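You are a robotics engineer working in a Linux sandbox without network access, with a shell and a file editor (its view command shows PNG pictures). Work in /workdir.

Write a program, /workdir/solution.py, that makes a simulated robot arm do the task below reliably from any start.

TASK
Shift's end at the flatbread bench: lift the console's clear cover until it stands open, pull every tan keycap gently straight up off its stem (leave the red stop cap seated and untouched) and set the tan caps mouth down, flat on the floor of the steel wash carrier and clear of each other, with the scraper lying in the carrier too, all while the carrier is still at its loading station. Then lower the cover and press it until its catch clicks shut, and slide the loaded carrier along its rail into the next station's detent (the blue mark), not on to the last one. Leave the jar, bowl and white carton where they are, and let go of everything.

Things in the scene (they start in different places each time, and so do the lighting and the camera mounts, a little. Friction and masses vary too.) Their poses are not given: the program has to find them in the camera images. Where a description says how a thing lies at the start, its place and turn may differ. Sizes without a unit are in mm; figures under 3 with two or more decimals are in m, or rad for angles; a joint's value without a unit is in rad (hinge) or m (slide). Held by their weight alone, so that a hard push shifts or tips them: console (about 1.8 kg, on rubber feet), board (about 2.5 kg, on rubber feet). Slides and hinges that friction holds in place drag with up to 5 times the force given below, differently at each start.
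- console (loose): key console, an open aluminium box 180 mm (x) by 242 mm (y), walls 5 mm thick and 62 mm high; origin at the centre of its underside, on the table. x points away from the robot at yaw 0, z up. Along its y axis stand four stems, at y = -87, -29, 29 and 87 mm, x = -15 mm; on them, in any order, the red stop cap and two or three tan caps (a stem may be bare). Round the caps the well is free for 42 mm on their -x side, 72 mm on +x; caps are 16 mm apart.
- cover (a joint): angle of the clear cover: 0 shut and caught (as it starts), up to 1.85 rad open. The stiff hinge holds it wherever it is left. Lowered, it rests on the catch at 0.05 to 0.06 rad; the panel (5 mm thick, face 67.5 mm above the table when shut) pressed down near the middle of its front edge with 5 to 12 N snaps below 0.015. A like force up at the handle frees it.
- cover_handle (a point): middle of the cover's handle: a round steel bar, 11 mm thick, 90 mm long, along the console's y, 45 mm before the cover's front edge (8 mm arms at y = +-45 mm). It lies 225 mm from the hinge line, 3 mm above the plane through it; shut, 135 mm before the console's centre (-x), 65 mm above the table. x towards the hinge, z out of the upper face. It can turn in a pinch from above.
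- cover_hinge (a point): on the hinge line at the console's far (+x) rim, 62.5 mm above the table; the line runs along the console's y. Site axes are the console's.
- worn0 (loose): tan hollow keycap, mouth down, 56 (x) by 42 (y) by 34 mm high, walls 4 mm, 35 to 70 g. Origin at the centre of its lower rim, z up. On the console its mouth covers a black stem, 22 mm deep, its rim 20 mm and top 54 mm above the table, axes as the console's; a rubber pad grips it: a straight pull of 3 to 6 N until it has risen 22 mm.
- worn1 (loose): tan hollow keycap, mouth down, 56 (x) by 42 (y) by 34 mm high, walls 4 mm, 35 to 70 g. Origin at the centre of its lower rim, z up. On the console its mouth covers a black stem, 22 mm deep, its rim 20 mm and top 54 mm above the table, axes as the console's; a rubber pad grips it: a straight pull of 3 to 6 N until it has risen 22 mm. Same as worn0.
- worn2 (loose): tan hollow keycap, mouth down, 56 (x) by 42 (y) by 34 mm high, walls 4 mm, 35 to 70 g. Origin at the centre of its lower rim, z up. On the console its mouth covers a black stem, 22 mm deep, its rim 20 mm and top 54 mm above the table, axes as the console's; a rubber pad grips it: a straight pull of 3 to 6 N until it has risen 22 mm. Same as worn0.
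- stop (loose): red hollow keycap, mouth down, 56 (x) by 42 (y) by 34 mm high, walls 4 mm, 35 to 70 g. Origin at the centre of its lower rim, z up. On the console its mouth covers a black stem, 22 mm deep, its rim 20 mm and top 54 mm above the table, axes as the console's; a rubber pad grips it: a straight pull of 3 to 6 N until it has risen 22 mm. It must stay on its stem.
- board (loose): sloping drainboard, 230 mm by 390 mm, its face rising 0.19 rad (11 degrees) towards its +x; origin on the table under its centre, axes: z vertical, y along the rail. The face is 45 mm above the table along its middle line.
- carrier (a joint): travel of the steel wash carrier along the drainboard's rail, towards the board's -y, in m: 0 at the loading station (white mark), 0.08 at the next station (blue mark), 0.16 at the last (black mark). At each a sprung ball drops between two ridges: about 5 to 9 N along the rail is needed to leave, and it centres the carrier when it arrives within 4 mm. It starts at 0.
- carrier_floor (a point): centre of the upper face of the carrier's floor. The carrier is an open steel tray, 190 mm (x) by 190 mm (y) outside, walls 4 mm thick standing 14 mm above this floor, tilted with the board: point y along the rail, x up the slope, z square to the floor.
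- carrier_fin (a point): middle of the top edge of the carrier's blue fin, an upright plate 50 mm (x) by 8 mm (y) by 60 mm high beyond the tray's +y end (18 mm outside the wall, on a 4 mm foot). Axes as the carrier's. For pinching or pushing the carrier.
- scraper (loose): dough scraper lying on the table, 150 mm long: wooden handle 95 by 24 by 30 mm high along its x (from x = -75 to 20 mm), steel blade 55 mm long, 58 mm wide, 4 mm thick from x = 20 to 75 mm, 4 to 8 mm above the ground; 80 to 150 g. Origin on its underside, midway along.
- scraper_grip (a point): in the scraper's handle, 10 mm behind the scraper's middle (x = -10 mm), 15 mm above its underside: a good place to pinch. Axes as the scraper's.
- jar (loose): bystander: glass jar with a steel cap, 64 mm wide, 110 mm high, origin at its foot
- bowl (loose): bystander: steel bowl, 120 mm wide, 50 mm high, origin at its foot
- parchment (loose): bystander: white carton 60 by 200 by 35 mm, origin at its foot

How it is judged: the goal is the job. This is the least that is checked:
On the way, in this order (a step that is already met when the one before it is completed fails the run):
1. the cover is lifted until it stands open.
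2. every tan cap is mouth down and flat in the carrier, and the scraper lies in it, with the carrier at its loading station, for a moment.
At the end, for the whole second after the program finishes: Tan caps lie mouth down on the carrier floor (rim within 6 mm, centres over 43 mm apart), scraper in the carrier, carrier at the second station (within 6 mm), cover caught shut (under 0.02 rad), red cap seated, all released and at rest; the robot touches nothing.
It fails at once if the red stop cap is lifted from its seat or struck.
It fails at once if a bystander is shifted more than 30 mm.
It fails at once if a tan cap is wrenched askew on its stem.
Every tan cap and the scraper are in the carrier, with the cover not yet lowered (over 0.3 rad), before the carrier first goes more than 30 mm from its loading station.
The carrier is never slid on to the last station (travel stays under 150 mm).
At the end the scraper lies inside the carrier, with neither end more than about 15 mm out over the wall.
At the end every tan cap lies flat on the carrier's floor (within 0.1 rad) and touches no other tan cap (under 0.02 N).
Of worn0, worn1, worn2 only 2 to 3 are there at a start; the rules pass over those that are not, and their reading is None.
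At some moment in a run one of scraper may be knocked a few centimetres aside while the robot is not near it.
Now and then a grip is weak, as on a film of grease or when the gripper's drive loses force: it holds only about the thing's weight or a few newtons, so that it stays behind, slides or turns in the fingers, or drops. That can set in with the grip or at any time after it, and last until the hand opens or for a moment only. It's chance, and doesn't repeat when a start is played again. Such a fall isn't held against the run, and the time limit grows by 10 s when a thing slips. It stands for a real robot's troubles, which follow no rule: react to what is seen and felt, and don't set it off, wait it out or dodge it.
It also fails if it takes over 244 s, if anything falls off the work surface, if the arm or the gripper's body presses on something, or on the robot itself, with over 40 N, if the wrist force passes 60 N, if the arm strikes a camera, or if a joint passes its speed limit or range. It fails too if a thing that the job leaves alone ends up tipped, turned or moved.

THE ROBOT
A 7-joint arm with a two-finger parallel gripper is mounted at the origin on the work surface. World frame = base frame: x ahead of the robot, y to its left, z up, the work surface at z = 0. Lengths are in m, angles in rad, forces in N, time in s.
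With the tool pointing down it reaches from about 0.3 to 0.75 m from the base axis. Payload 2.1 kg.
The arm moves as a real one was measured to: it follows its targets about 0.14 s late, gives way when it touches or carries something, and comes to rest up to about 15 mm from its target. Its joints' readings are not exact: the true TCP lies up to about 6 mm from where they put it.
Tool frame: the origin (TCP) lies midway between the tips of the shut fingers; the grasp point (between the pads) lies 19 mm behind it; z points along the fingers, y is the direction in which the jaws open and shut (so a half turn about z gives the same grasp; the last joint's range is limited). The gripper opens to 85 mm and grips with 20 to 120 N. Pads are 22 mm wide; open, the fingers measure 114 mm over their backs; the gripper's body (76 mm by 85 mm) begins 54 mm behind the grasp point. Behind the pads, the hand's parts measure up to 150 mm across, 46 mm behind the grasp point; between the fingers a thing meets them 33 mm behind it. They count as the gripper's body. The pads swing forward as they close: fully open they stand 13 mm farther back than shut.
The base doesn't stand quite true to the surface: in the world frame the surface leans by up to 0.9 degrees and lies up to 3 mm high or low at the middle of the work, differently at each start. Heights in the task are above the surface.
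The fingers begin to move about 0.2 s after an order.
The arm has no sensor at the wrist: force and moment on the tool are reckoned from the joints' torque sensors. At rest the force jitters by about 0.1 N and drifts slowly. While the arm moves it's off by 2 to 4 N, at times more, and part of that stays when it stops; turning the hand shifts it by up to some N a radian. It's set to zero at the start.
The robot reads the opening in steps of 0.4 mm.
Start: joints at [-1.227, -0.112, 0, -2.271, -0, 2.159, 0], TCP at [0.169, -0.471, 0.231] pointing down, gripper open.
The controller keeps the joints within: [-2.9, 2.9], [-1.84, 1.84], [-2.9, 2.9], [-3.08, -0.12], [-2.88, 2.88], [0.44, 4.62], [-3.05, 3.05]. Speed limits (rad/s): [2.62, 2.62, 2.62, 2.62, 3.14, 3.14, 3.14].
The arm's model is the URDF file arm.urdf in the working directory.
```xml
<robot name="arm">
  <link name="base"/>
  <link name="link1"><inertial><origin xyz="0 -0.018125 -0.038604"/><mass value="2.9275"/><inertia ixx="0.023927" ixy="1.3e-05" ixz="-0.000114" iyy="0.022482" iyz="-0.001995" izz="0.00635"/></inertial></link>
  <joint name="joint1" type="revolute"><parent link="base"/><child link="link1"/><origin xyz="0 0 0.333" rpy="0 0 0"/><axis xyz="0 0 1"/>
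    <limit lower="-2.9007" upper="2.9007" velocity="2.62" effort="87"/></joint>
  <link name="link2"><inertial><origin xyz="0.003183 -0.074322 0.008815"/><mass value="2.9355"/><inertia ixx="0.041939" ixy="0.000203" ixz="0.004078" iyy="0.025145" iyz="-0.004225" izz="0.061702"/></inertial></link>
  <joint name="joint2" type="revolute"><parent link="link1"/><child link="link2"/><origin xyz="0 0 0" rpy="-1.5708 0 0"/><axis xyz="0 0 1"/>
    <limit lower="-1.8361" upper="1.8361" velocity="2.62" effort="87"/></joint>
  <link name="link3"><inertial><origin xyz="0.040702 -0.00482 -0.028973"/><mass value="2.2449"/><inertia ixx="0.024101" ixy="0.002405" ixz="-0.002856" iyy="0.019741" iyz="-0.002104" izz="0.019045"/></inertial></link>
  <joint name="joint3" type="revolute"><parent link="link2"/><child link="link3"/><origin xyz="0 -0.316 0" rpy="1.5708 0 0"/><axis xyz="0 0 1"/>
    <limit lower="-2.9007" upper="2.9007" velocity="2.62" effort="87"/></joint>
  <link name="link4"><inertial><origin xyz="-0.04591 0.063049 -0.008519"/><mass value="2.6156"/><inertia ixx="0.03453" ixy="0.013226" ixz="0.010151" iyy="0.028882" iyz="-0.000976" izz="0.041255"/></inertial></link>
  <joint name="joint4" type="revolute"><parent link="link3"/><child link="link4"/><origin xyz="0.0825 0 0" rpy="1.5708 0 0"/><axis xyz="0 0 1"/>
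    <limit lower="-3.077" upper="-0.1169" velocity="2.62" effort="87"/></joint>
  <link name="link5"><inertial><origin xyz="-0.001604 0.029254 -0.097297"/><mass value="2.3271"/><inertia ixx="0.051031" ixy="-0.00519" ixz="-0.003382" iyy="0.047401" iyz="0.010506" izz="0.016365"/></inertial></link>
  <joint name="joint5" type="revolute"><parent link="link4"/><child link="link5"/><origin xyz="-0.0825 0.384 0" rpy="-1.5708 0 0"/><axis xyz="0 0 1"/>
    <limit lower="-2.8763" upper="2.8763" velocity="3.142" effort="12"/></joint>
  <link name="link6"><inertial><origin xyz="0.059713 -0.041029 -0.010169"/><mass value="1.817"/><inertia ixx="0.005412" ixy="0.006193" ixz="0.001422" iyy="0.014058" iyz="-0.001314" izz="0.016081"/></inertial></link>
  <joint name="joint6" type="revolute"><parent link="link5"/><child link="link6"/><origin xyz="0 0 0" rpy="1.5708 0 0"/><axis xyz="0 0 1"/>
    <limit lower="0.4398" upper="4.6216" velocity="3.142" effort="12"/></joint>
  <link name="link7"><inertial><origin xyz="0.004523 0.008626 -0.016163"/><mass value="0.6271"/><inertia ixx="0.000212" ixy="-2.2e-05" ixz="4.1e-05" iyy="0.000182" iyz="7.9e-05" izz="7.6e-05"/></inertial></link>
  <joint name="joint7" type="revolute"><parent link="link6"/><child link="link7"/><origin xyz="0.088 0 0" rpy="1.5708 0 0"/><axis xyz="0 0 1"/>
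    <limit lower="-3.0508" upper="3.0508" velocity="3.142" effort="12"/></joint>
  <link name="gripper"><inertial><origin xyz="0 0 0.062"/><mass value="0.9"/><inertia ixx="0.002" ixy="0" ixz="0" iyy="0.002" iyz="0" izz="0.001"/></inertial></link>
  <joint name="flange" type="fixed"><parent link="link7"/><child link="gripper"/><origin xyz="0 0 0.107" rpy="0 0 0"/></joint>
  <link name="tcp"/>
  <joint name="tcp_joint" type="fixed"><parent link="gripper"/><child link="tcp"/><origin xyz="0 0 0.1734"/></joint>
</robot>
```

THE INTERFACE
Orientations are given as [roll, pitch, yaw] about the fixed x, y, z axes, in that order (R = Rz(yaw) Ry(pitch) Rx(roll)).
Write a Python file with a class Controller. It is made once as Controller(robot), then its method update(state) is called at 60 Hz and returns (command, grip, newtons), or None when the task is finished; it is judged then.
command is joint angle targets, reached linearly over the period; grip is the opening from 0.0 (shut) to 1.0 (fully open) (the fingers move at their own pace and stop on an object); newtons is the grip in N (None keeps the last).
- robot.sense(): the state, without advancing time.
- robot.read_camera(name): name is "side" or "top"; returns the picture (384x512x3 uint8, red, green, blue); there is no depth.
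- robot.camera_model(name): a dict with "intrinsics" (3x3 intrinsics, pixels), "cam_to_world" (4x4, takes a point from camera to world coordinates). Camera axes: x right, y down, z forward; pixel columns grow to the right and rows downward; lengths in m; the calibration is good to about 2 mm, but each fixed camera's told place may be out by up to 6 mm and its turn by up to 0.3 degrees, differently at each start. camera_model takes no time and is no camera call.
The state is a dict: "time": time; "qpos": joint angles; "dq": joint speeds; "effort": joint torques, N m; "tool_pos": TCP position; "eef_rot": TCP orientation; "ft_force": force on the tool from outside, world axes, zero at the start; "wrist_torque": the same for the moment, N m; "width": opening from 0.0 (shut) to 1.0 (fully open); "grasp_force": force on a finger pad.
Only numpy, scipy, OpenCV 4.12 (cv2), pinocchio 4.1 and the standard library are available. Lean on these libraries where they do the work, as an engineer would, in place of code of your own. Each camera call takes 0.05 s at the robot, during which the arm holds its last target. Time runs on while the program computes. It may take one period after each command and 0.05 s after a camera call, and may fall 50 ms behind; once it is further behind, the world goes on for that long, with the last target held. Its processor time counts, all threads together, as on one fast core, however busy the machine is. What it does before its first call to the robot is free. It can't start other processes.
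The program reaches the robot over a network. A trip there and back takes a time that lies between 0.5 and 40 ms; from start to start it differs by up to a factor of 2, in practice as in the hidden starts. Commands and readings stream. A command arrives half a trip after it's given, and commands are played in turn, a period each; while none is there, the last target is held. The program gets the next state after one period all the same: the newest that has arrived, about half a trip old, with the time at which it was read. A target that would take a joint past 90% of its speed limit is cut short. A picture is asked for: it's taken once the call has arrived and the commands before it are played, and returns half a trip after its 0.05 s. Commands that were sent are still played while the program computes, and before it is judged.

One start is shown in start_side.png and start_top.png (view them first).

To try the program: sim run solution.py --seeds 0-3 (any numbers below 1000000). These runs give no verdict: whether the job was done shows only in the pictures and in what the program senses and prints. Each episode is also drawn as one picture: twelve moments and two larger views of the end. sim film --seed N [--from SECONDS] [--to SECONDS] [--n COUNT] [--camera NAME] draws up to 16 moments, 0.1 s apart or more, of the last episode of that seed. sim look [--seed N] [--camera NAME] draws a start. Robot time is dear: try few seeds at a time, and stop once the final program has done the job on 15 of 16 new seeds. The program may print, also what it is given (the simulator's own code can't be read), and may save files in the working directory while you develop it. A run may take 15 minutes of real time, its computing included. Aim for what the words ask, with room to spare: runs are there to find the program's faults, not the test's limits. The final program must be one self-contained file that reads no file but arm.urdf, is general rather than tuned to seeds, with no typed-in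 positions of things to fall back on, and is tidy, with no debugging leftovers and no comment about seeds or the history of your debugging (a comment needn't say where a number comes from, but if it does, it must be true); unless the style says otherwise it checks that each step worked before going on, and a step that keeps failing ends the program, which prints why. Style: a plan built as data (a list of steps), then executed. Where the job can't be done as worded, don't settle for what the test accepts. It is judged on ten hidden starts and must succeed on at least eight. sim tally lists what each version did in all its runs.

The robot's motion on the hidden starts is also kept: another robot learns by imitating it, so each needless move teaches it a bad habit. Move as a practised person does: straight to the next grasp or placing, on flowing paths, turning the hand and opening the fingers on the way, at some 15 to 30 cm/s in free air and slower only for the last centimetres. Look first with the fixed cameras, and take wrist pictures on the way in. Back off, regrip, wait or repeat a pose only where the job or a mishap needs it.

```bash
cd /workdir; ls -la; sim --help; nproc; python3 -V
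```

View /workdir/start_side.png

View /workdir/start_top.png

```text
total 524
drwxr-xr-x  3 agent agent   4096 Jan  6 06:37 .
drwxr-xr-x 23 root  root    4096 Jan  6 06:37 ..
-rw-r--r--  1 agent agent   3548 Jan  1  1970 arm.urdf
drwxr-xr-x  2 agent agent   4096 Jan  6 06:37 pics
-rw-r--r--  1 agent agent 244148 Jan  1  1970 start_side.png
-rw-r--r--  1 agent agent 271713 Jan  1  1970 start_top.png
usage: sim [-h] {run,look,film,tally} ...

positional arguments:
  {run,look,film,tally}

options:
  -h, --help            show this help message and exit
4
Python 3.13.15
```

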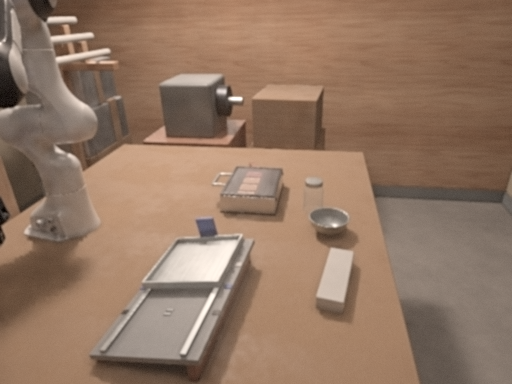

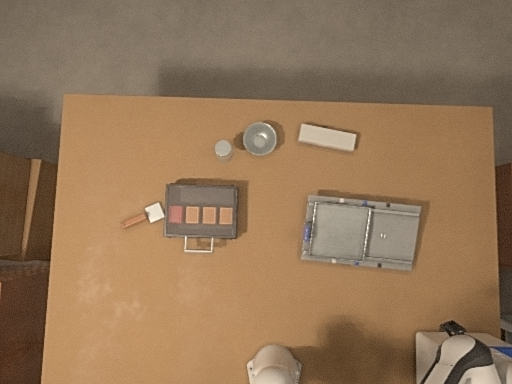

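```bash
cd /workdir; for c in run look film tally; do sim $c --help; done; ls pics; cat arm.urdf | head -5; python3 -c "import matplotlib" ; pip list 2>/dev/null
```

```bash
cd /workdir; python3 -c "
import cv2
t=cv2.imread('start_top.png');s=cv2.imread('start_side.png')
cv2.imwrite('/tmp/a.png',cv2.resize(t[150:280,110:270],None,fx=7,fy=7,interpolation=cv2.INTER_CUBIC))
cv2.imwrite('/tmp/b.png',cv2.resize(t[170:290,280:440],None,fx=7,fy=7,interpolation=cv2.INTER_CUBIC))
cv2.imwrite('/tmp/c.png',cv2.resize(s[150:384,80:360],None,fx=4.5,fy=4.5,interpolation=cv2.INTER_CUBIC))
"
```

```text
usage: sim run [-h] [--seeds SEEDS] [--film] program

positional arguments:
  program

options:
  -h, --help     show this help message and exit
  --seeds SEEDS
  --film
usage: sim look [-h] [--seed SEED] [--camera CAMERA]

options:
  -h, --help       show this help message and exit
  --seed SEED
  --camera CAMERA
usage: sim film [-h] [--seed SEED] [--from START] [--to STOP] [--n N]
                [--camera CAMERA]

options:
  -h, --help       show this help message and exit
  --seed SEED
  --from START
  --to STOP
  --n N
  --camera CAMERA
usage: sim tally [-h] [program]

positional arguments:
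  program

options:
  -h, --help  show this help message and exit
<robot name="arm">
  <link name="base"/>
  <link name="link1"><inertial><origin xyz="0 -0.018125 -0.038604"/><mass value="2.9275"/><inertia ixx="0.023927" ixy="1.3e-05" ixz="-0.000114" iyy="0.022482" iyz="-0.001995" izz="0.00635"/></inertial></link>
  <joint name="joint1" type="revolute"><parent link="base"/><child link="link1"/><origin xyz="0 0 0.333" rpy="0 0 0"/><axis xyz="0 0 1"/>
    <limit lower="-2.9007" upper="2.9007" velocity="2.62" effort="87"/></joint>
Traceback (most recent call last):
  File "<string>", line 1, in <module>
    import matplotlib
ModuleNotFoundError: No module named 'matplotlib'
```

View /tmp/a.png

View /tmp/b.png

View /tmp/c.png

```bash
cd /workdir; time sim look --seed 1; sim look --seed 2 --camera top; ls -la pics
```

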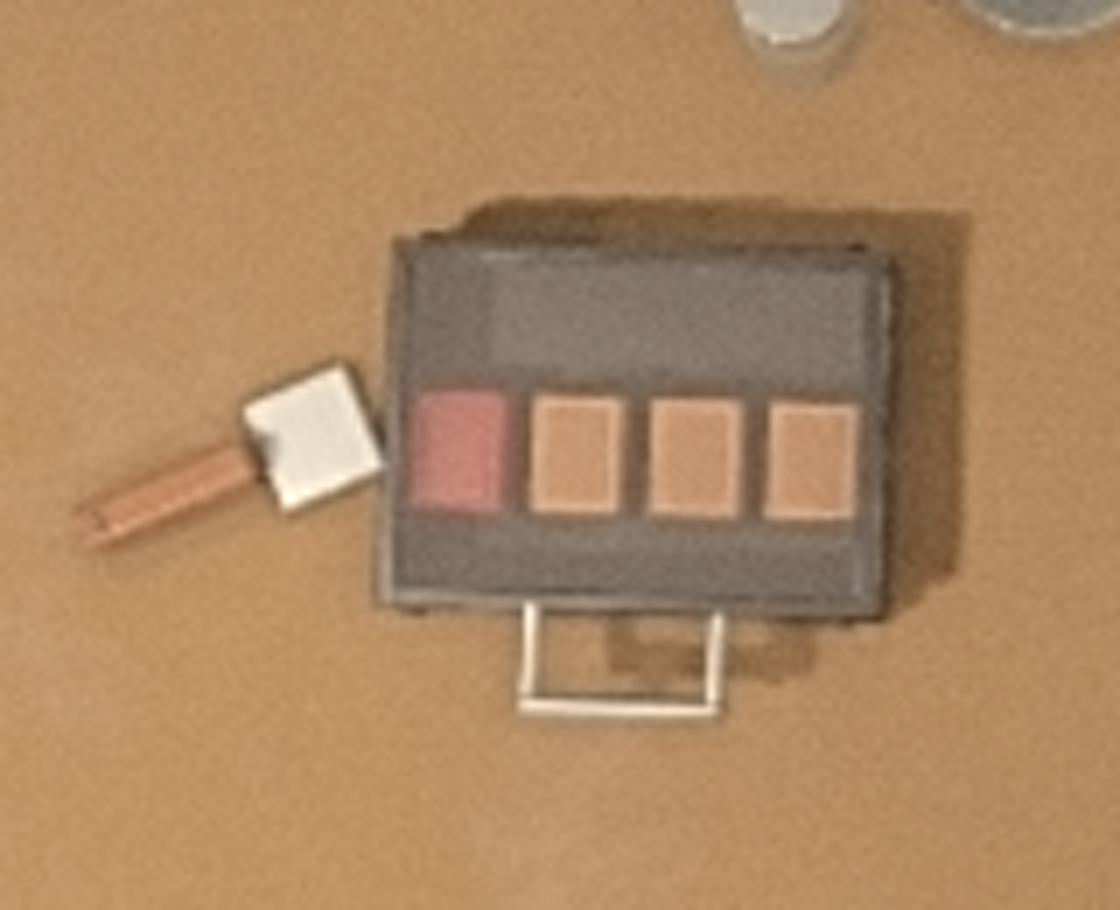

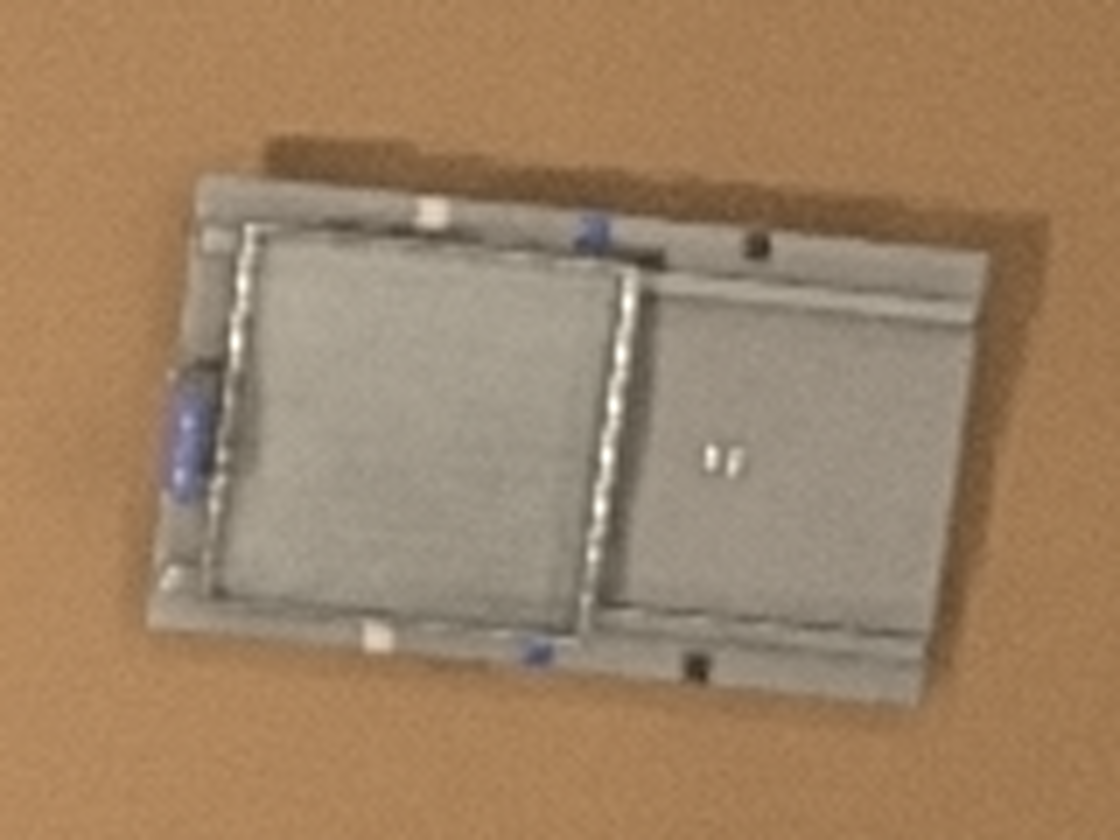

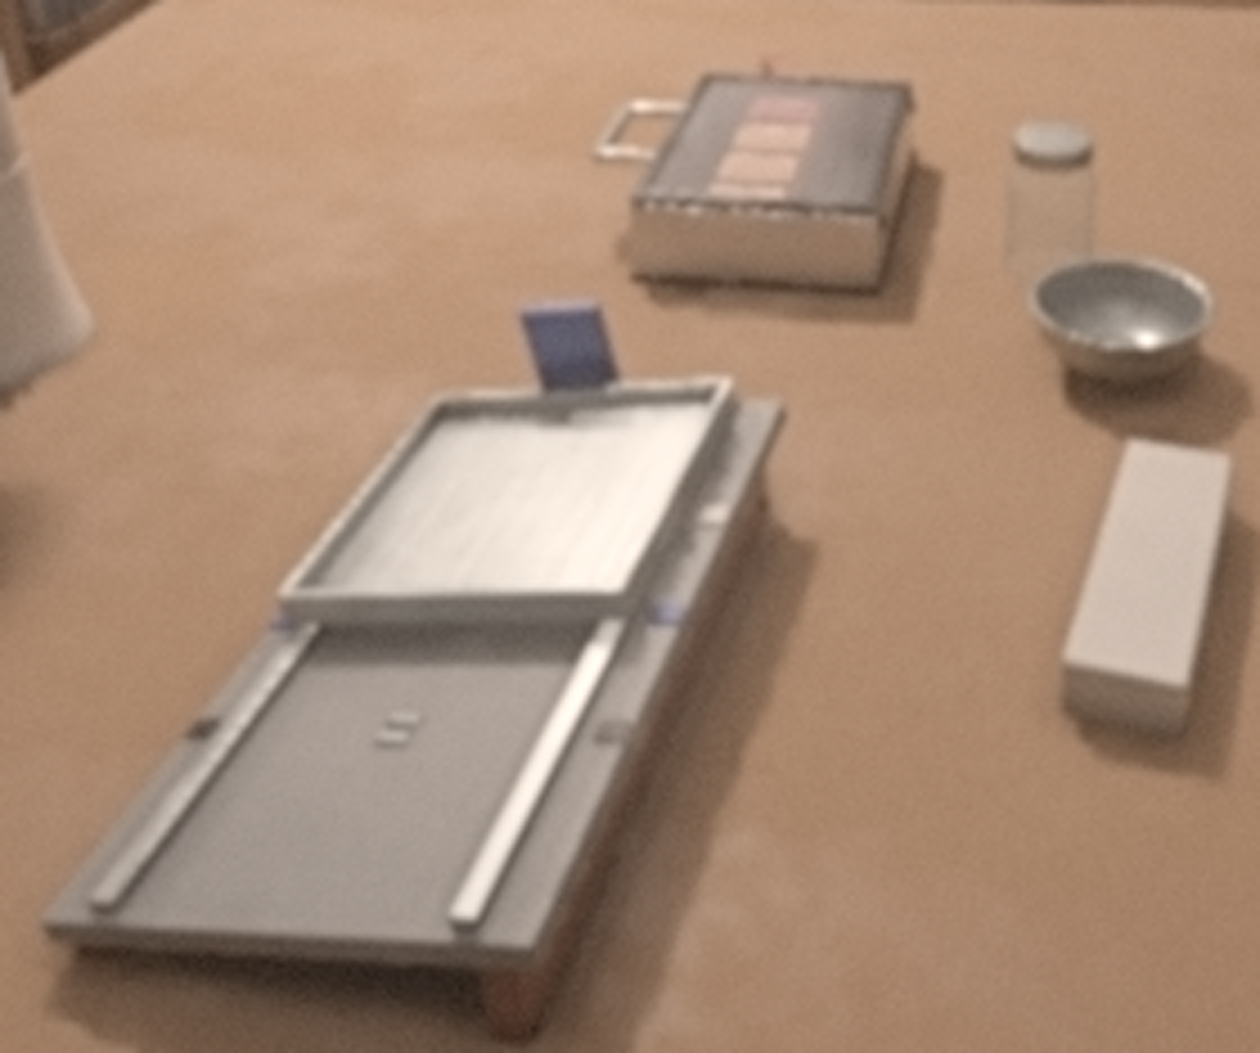

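```text
picture: /workdir/pics/look_1.png
picture: /workdir/pics/look_2.png
total 524
drwxr-xr-x 2 agent agent   4096 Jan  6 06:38 .
drwxr-xr-x 3 agent agent   4096 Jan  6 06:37 ..
-rw-r--r-- 1 agent agent 239689 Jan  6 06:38 look_1.png
-rw-r--r-- 1 agent agent 283532 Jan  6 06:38 look_2.png

real	0m4.220s
user	0m0.037s
sys	0m0.016s
```

```bash
cd /workdir; mkdir -p looks; for s in $(seq 1 24); do sim look --seed $s --camera top >/dev/null; cp pics/look_$s.png looks/top_$s.png; sim look --seed $s --camera side >/dev/null; cp pics/look_$s.png looks/side_$s.png; done; python3 -c "
import cv2,numpy as np
for c in ['top','side']:
  im=[cv2.imread(f'looks/{c}_{s}.png') for s in range(1,25)]
  print(im[0].shape)
  for k in range(2):
    cv2.imwrite(f'/tmp/{c}{k}.png',np.vstack([np.hstack(im[k*12+r*3:k*12+r*3+3]) for r in range(4)]))
"
```

```text
(384, 512, 3)
(384, 512, 3)
```

View /tmp/top0.png

View /tmp/top1.png

View /tmp/side0.png

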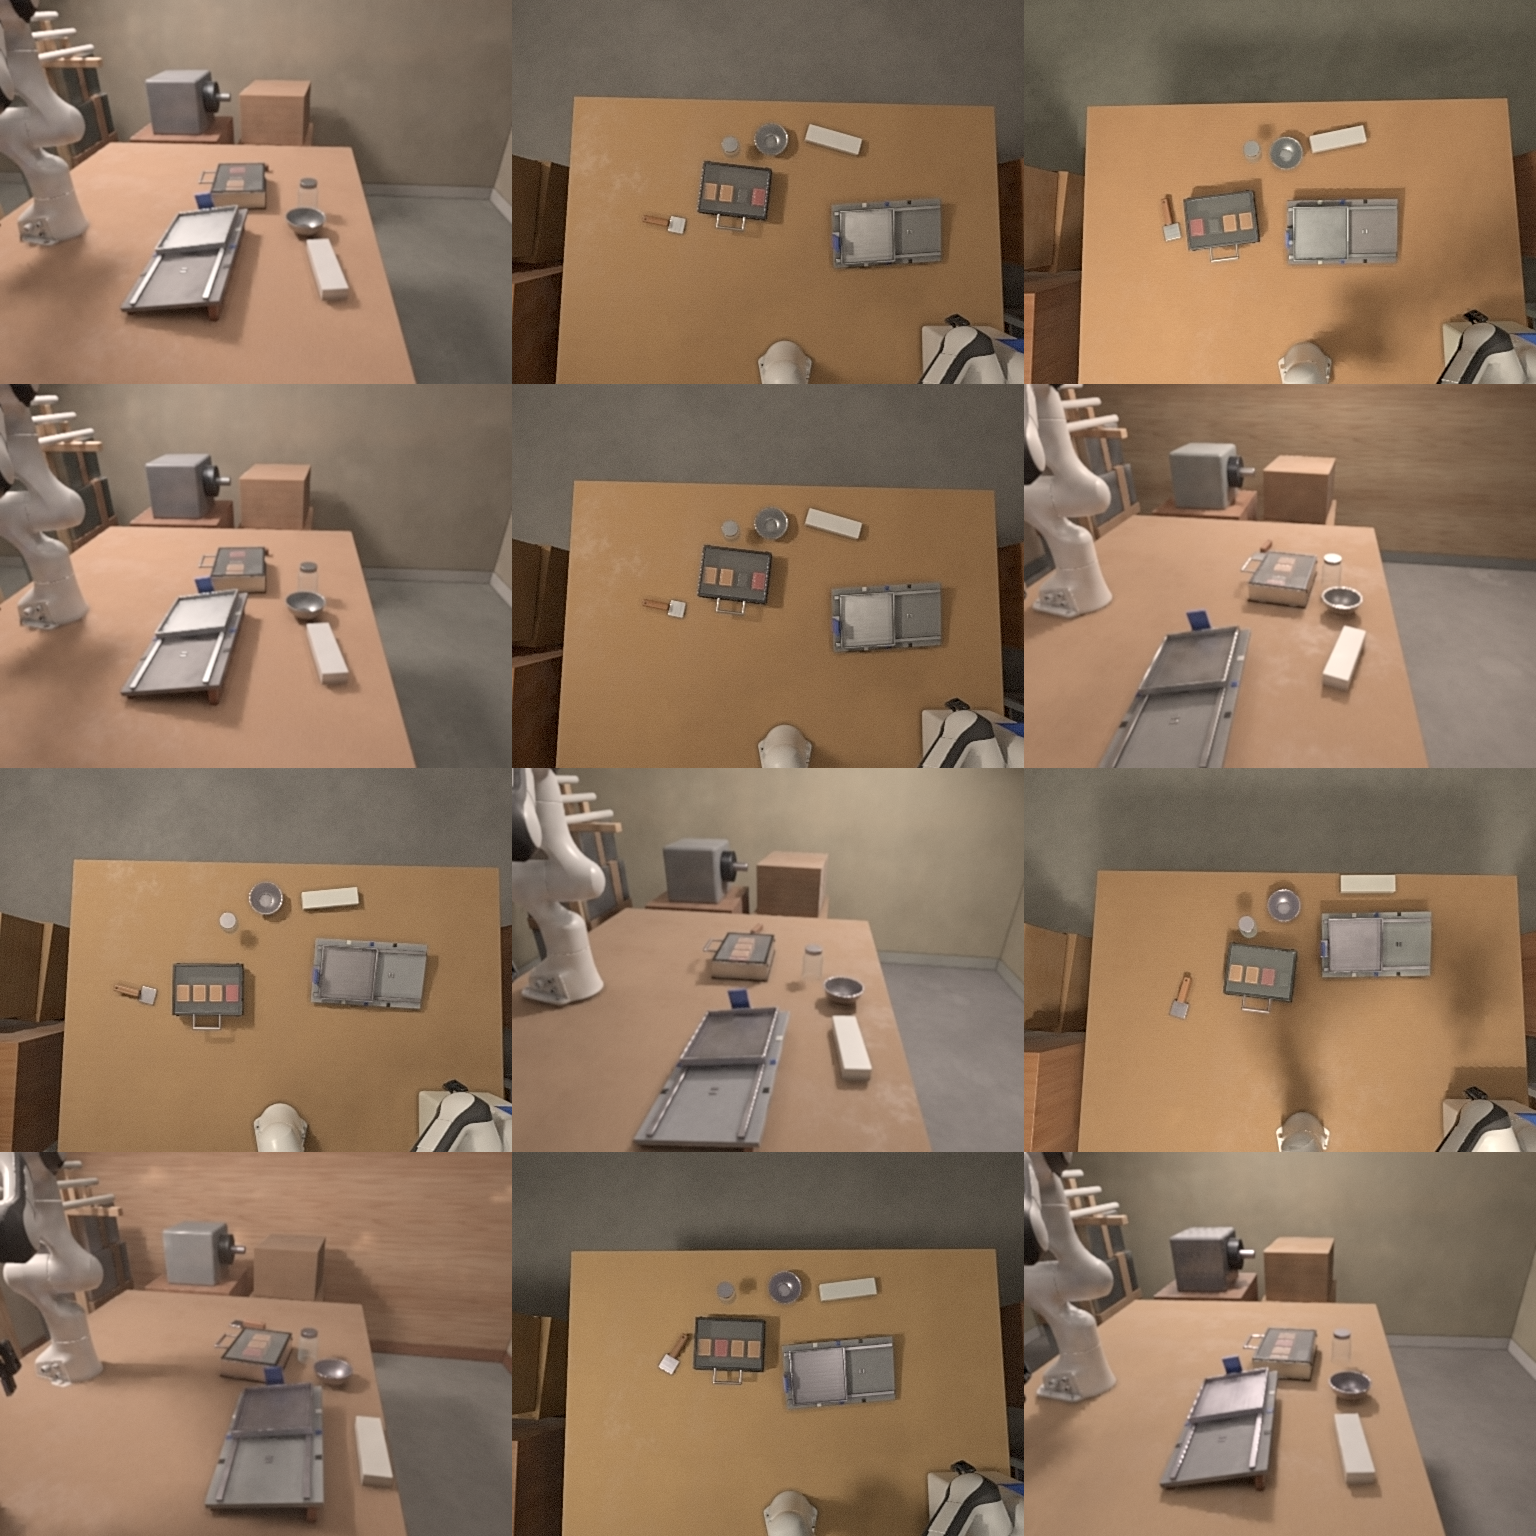

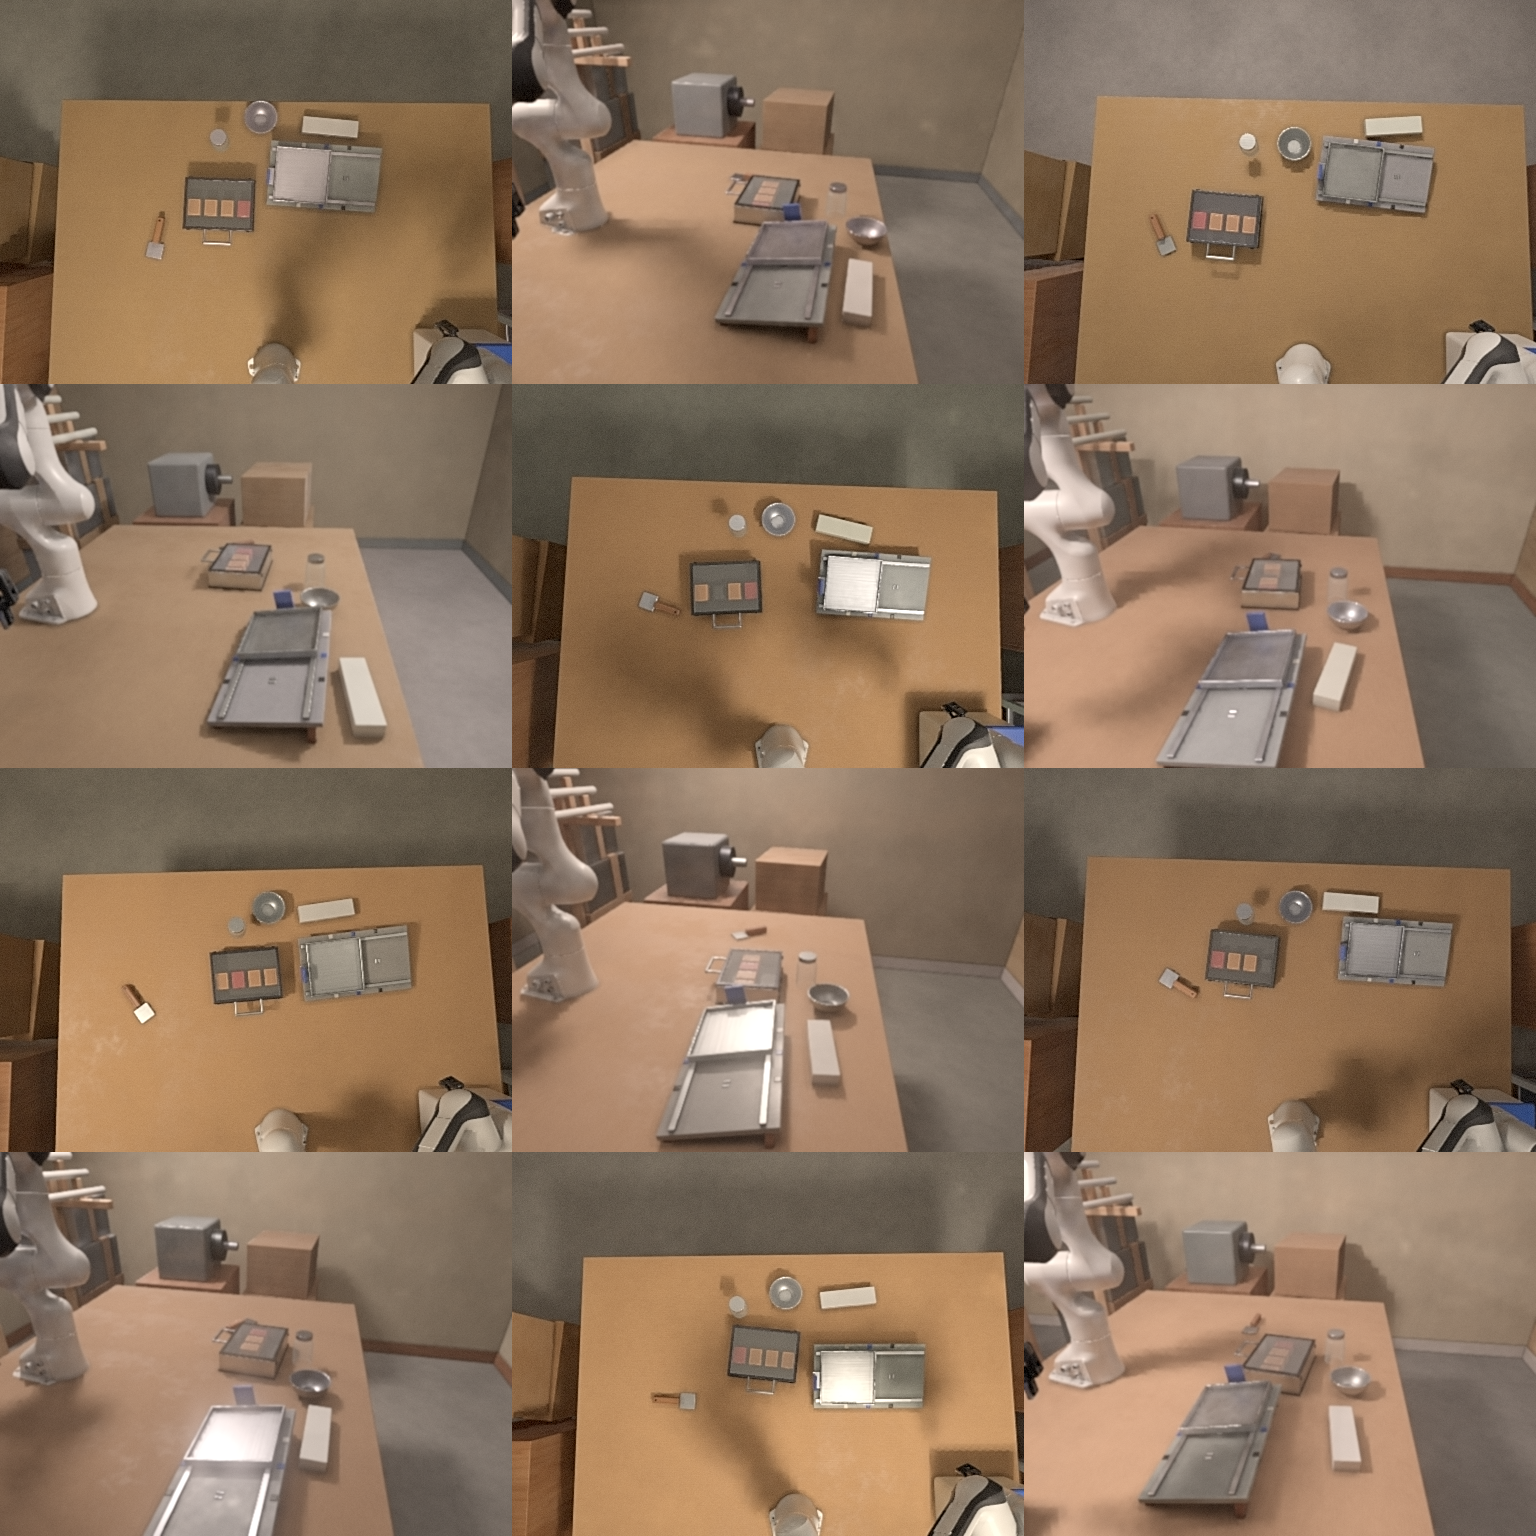

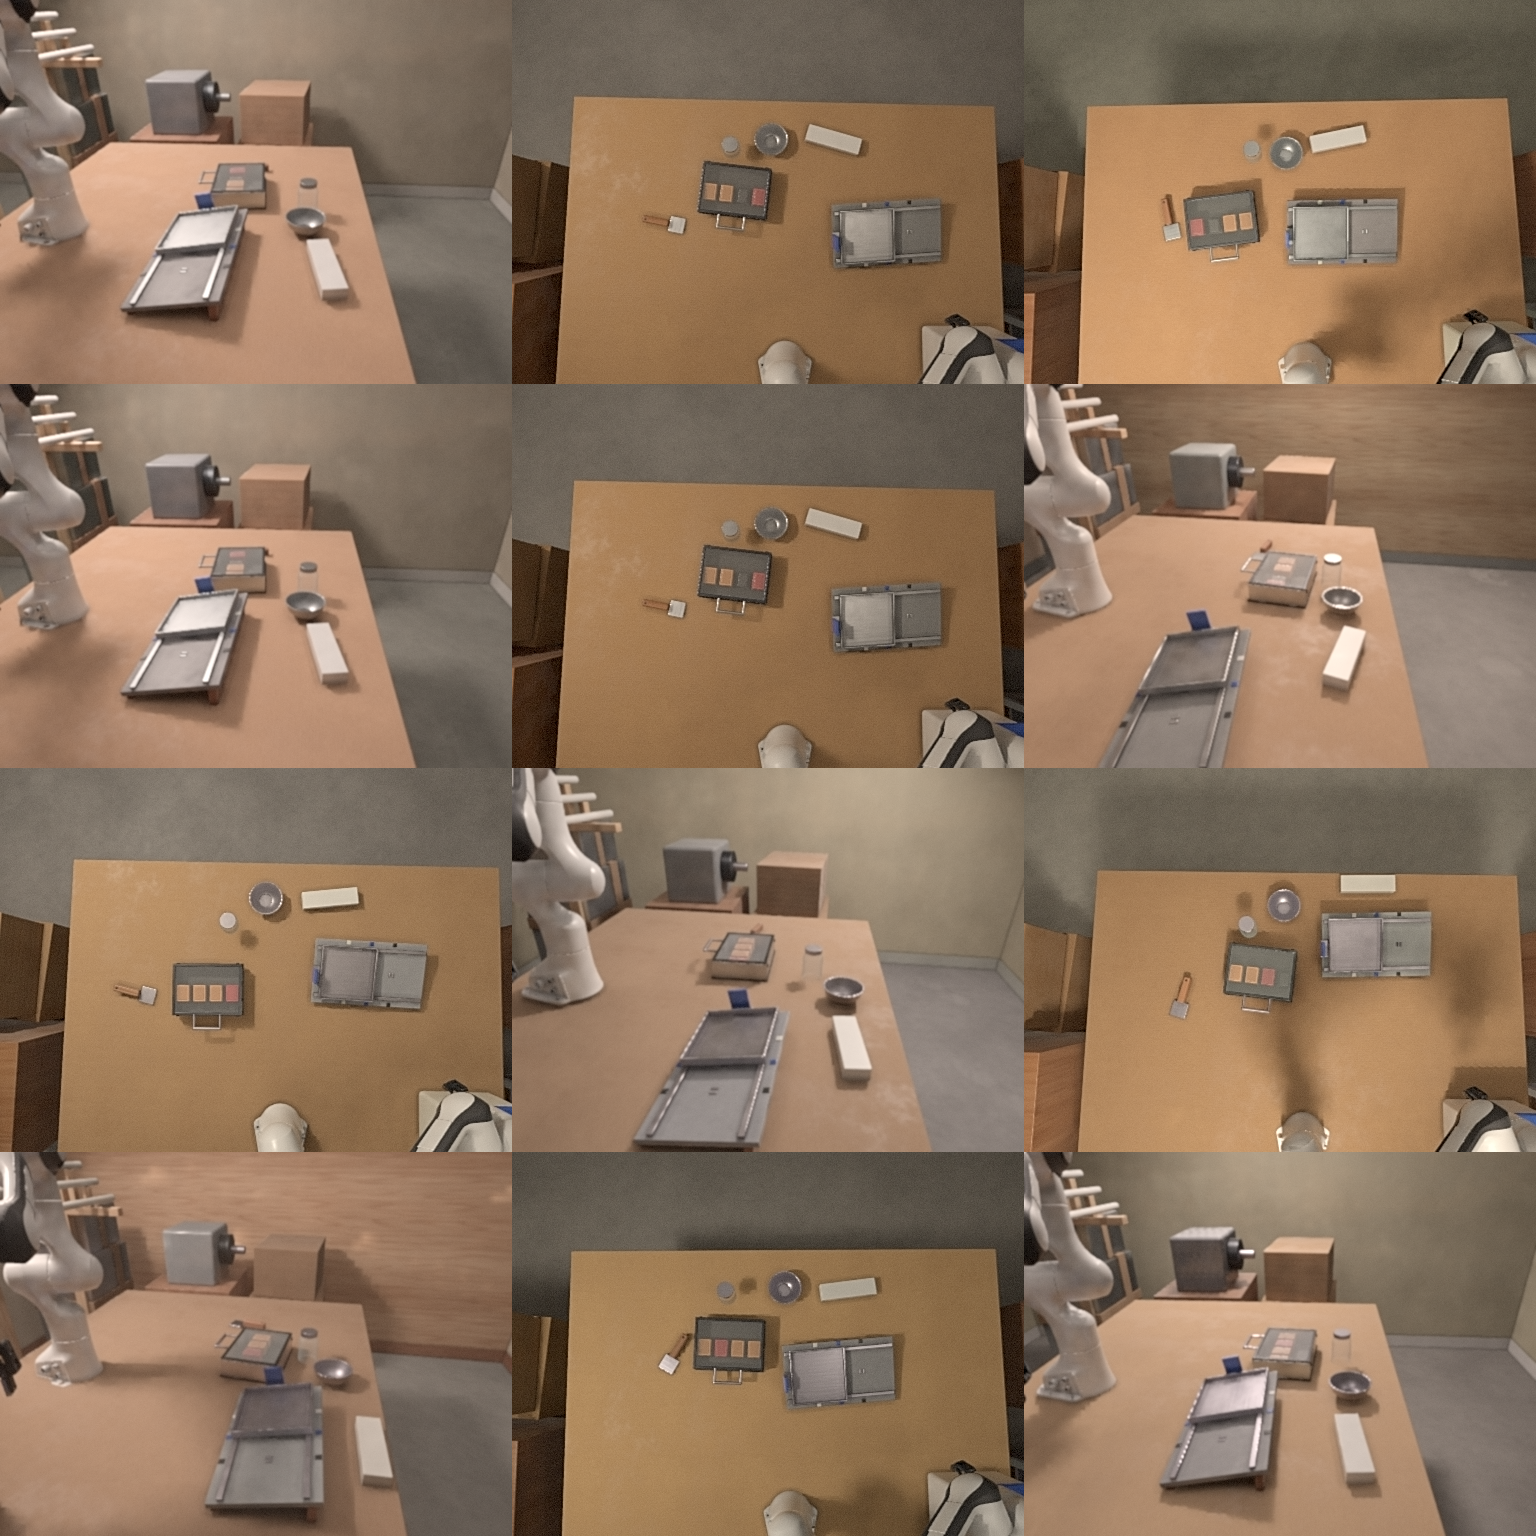

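```bash
cd /workdir; rm -rf looks; mkdir -p data dev; cat > dev/probe0.py <<'E'
import numpy as np, time, pickle, os
class Controller:
    def __init__(s, robot):
        s.r=robot
        d={c:dict(m=robot.camera_model(c), im=[robot.read_camera(c) for _ in range(3)]) for c in ('top','side')}
        d['s']=robot.sense()
        n='data/still_%d.pkl'%time.time_ns()
        pickle.dump(d,open(n,'wb')); print(n, os.getcwd())
        np.set_printoptions(precision=4,suppress=True)
        for c in ('top','side'): print(d[c]['m'])
        print(d['s'])
    def update(s,st): return None
E
time sim run dev/probe0.py --seeds 0-1; ls data pics | head -80
```

```text
seed 0: ran (1.71 s)
  peaks (forces smoothed over 0.04 s; joint_speed as a share of its limit): {'wrist_N': 0.06, 'joint_speed': 0.0}
  printed:
    data/still_1799217716699002114.pkl /workdir
    {'intrinsics': array([[353.2936,   0.    , 252.7527],
           [  0.    , 353.2936, 190.6844],
           [  0.    ,   0.    ,   1.    ]]), 'cam_to_world': array([[-0.0074, -0.9964,  0.0847,  0.5012],
           [-1.    ,  0.0079,  0.0057,  0.0729],
           [-0.0064, -0.0847, -0.9964,  1.2824],
           [ 0.    ,  0.    ,  0.    ,  1.    ]])}
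    {'intrinsics': array([[374.8268,   0.    , 258.4842],
           [  0.    , 374.8268, 194.6078],
           [  0.    ,   0.    ,   1.    ]]), 'cam_to_world': array([[ 0.9906,  0.0682, -0.1187,  0.7391],
           [ 0.1366, -0.4305,  0.8922, -0.9346],
           [ 0.0098, -0.9   , -0.4357,  0.5917],
           [ 0.    ,  0.    ,  0.    ,  1.    ]])}
    {'time': 0.4, 'qpos': array([-1.227 , -0.1106,  0.    , -2.2706,  0.    ,  2.1591, -0.    ]), 'dq': array([ 0.0001,  0.0006,  0.0002,  0.0006,  0.0003,  0.0004, -0.0006]), 'effort': array([ -0.0339, -26.5805,  -0.1749,  23.0717,   0.6697,   2.4379,
            -0.0729]), 'tool_pos': array([ 0.1685, -0.4707,  0.2309]), 'eef_rot': array([ 3.1416,  0.0009, -1.227 ]), 'ft_force': array([ 0.0054, -0.0431,  0.0752]), 'wrist_torque': array([-0.0203,  0.0071, -0.0049]), 'grasp_force': 0.0, 'width': 1.001639344262295}
seed 1: ran (1.7 s)
  peaks (forces smoothed over 0.04 s; joint_speed as a share of its limit): {'wrist_N': 0.04, 'joint_speed': 0.0}
  printed:
    data/still_1799217715450089622.pkl /workdir
    {'intrinsics': array([[353.2936,   0.    , 252.7527],
           [  0.    , 353.2936, 190.6844],
           [  0.    ,   0.    ,   1.    ]]), 'cam_to_world': array([[-0.0201, -0.9964,  0.0818,  0.4995],
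           [-0.9998,  0.0202,  0.0001,  0.0953],
           [-0.0017, -0.0818, -0.9966,  1.302 ],
           [ 0.    ,  0.    ,  0.    ,  1.    ]])}
    {'intrinsics': array([[374.8268,   0.    , 258.4842],
           [  0.    , 374.8268, 194.6078],
           [  0.    ,   0.    ,   1.    ]]), 'cam_to_world': array([[ 0.992 ,  0.0218, -0.1247,  0.7462],
           [ 0.1209, -0.4565,  0.8815, -0.9148],
           [-0.0377, -0.8895, -0.4554,  0.6108],
           [ 0.    ,  0.    ,  0.    ,  1.    ]])}
    {'time': 0.3917, 'qpos': array([-1.227 , -0.1106, -0.    , -2.2706,  0.    ,  2.1591,  0.    ]), 'dq': array([-0.0003, -0.0006,  0.0008, -0.0004,  0.0009,  0.0002,  0.0006]), 'effort': array([  0.3213, -26.7349,   0.2332,  23.0977,   0.6813,   2.4559,
            -0.0851]), 'tool_pos': array([ 0.1685, -0.4707,  0.2309]), 'eef_rot': array([-3.1416,  0.0009, -1.227 ]), 'ft_force': array([ 0.0002,  0.0099, -0.0675]), 'wrist_torque': array([-0.0078, -0.006 ,  0.0019]), 'grasp_force': 0.0, 'width': 1.001639344262295}
2 run
data:
still_1799217715450089622.pkl
still_1799217716699002114.pkl

pics:
look_1.png
look_10.png
look_11.png
look_12.png
look_13.png
look_14.png
look_15.png
look_16.png
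look_17.png
look_18.png
look_19.png
look_2.png
look_20.png
look_21.png
look_22.png
look_23.png
look_24.png
look_25.png
look_26.png
look_27.png
look_28.png
look_29.png
look_3.png
look_30.png
look_31.png
look_32.png
look_33.png
look_34.png
look_35.png
look_36.png
look_37.png
look_38.png
look_39.png
look_4.png
look_40.png
look_41.png
look_42.png
look_43.png
look_44.png
look_45.png
look_46.png
look_47.png
look_48.png
look_49.png
look_5.png
look_50.png
look_6.png
look_7.png
look_8.png
look_9.png

real	0m7.187s
user	0m0.033s
sys	0m0.012s
```

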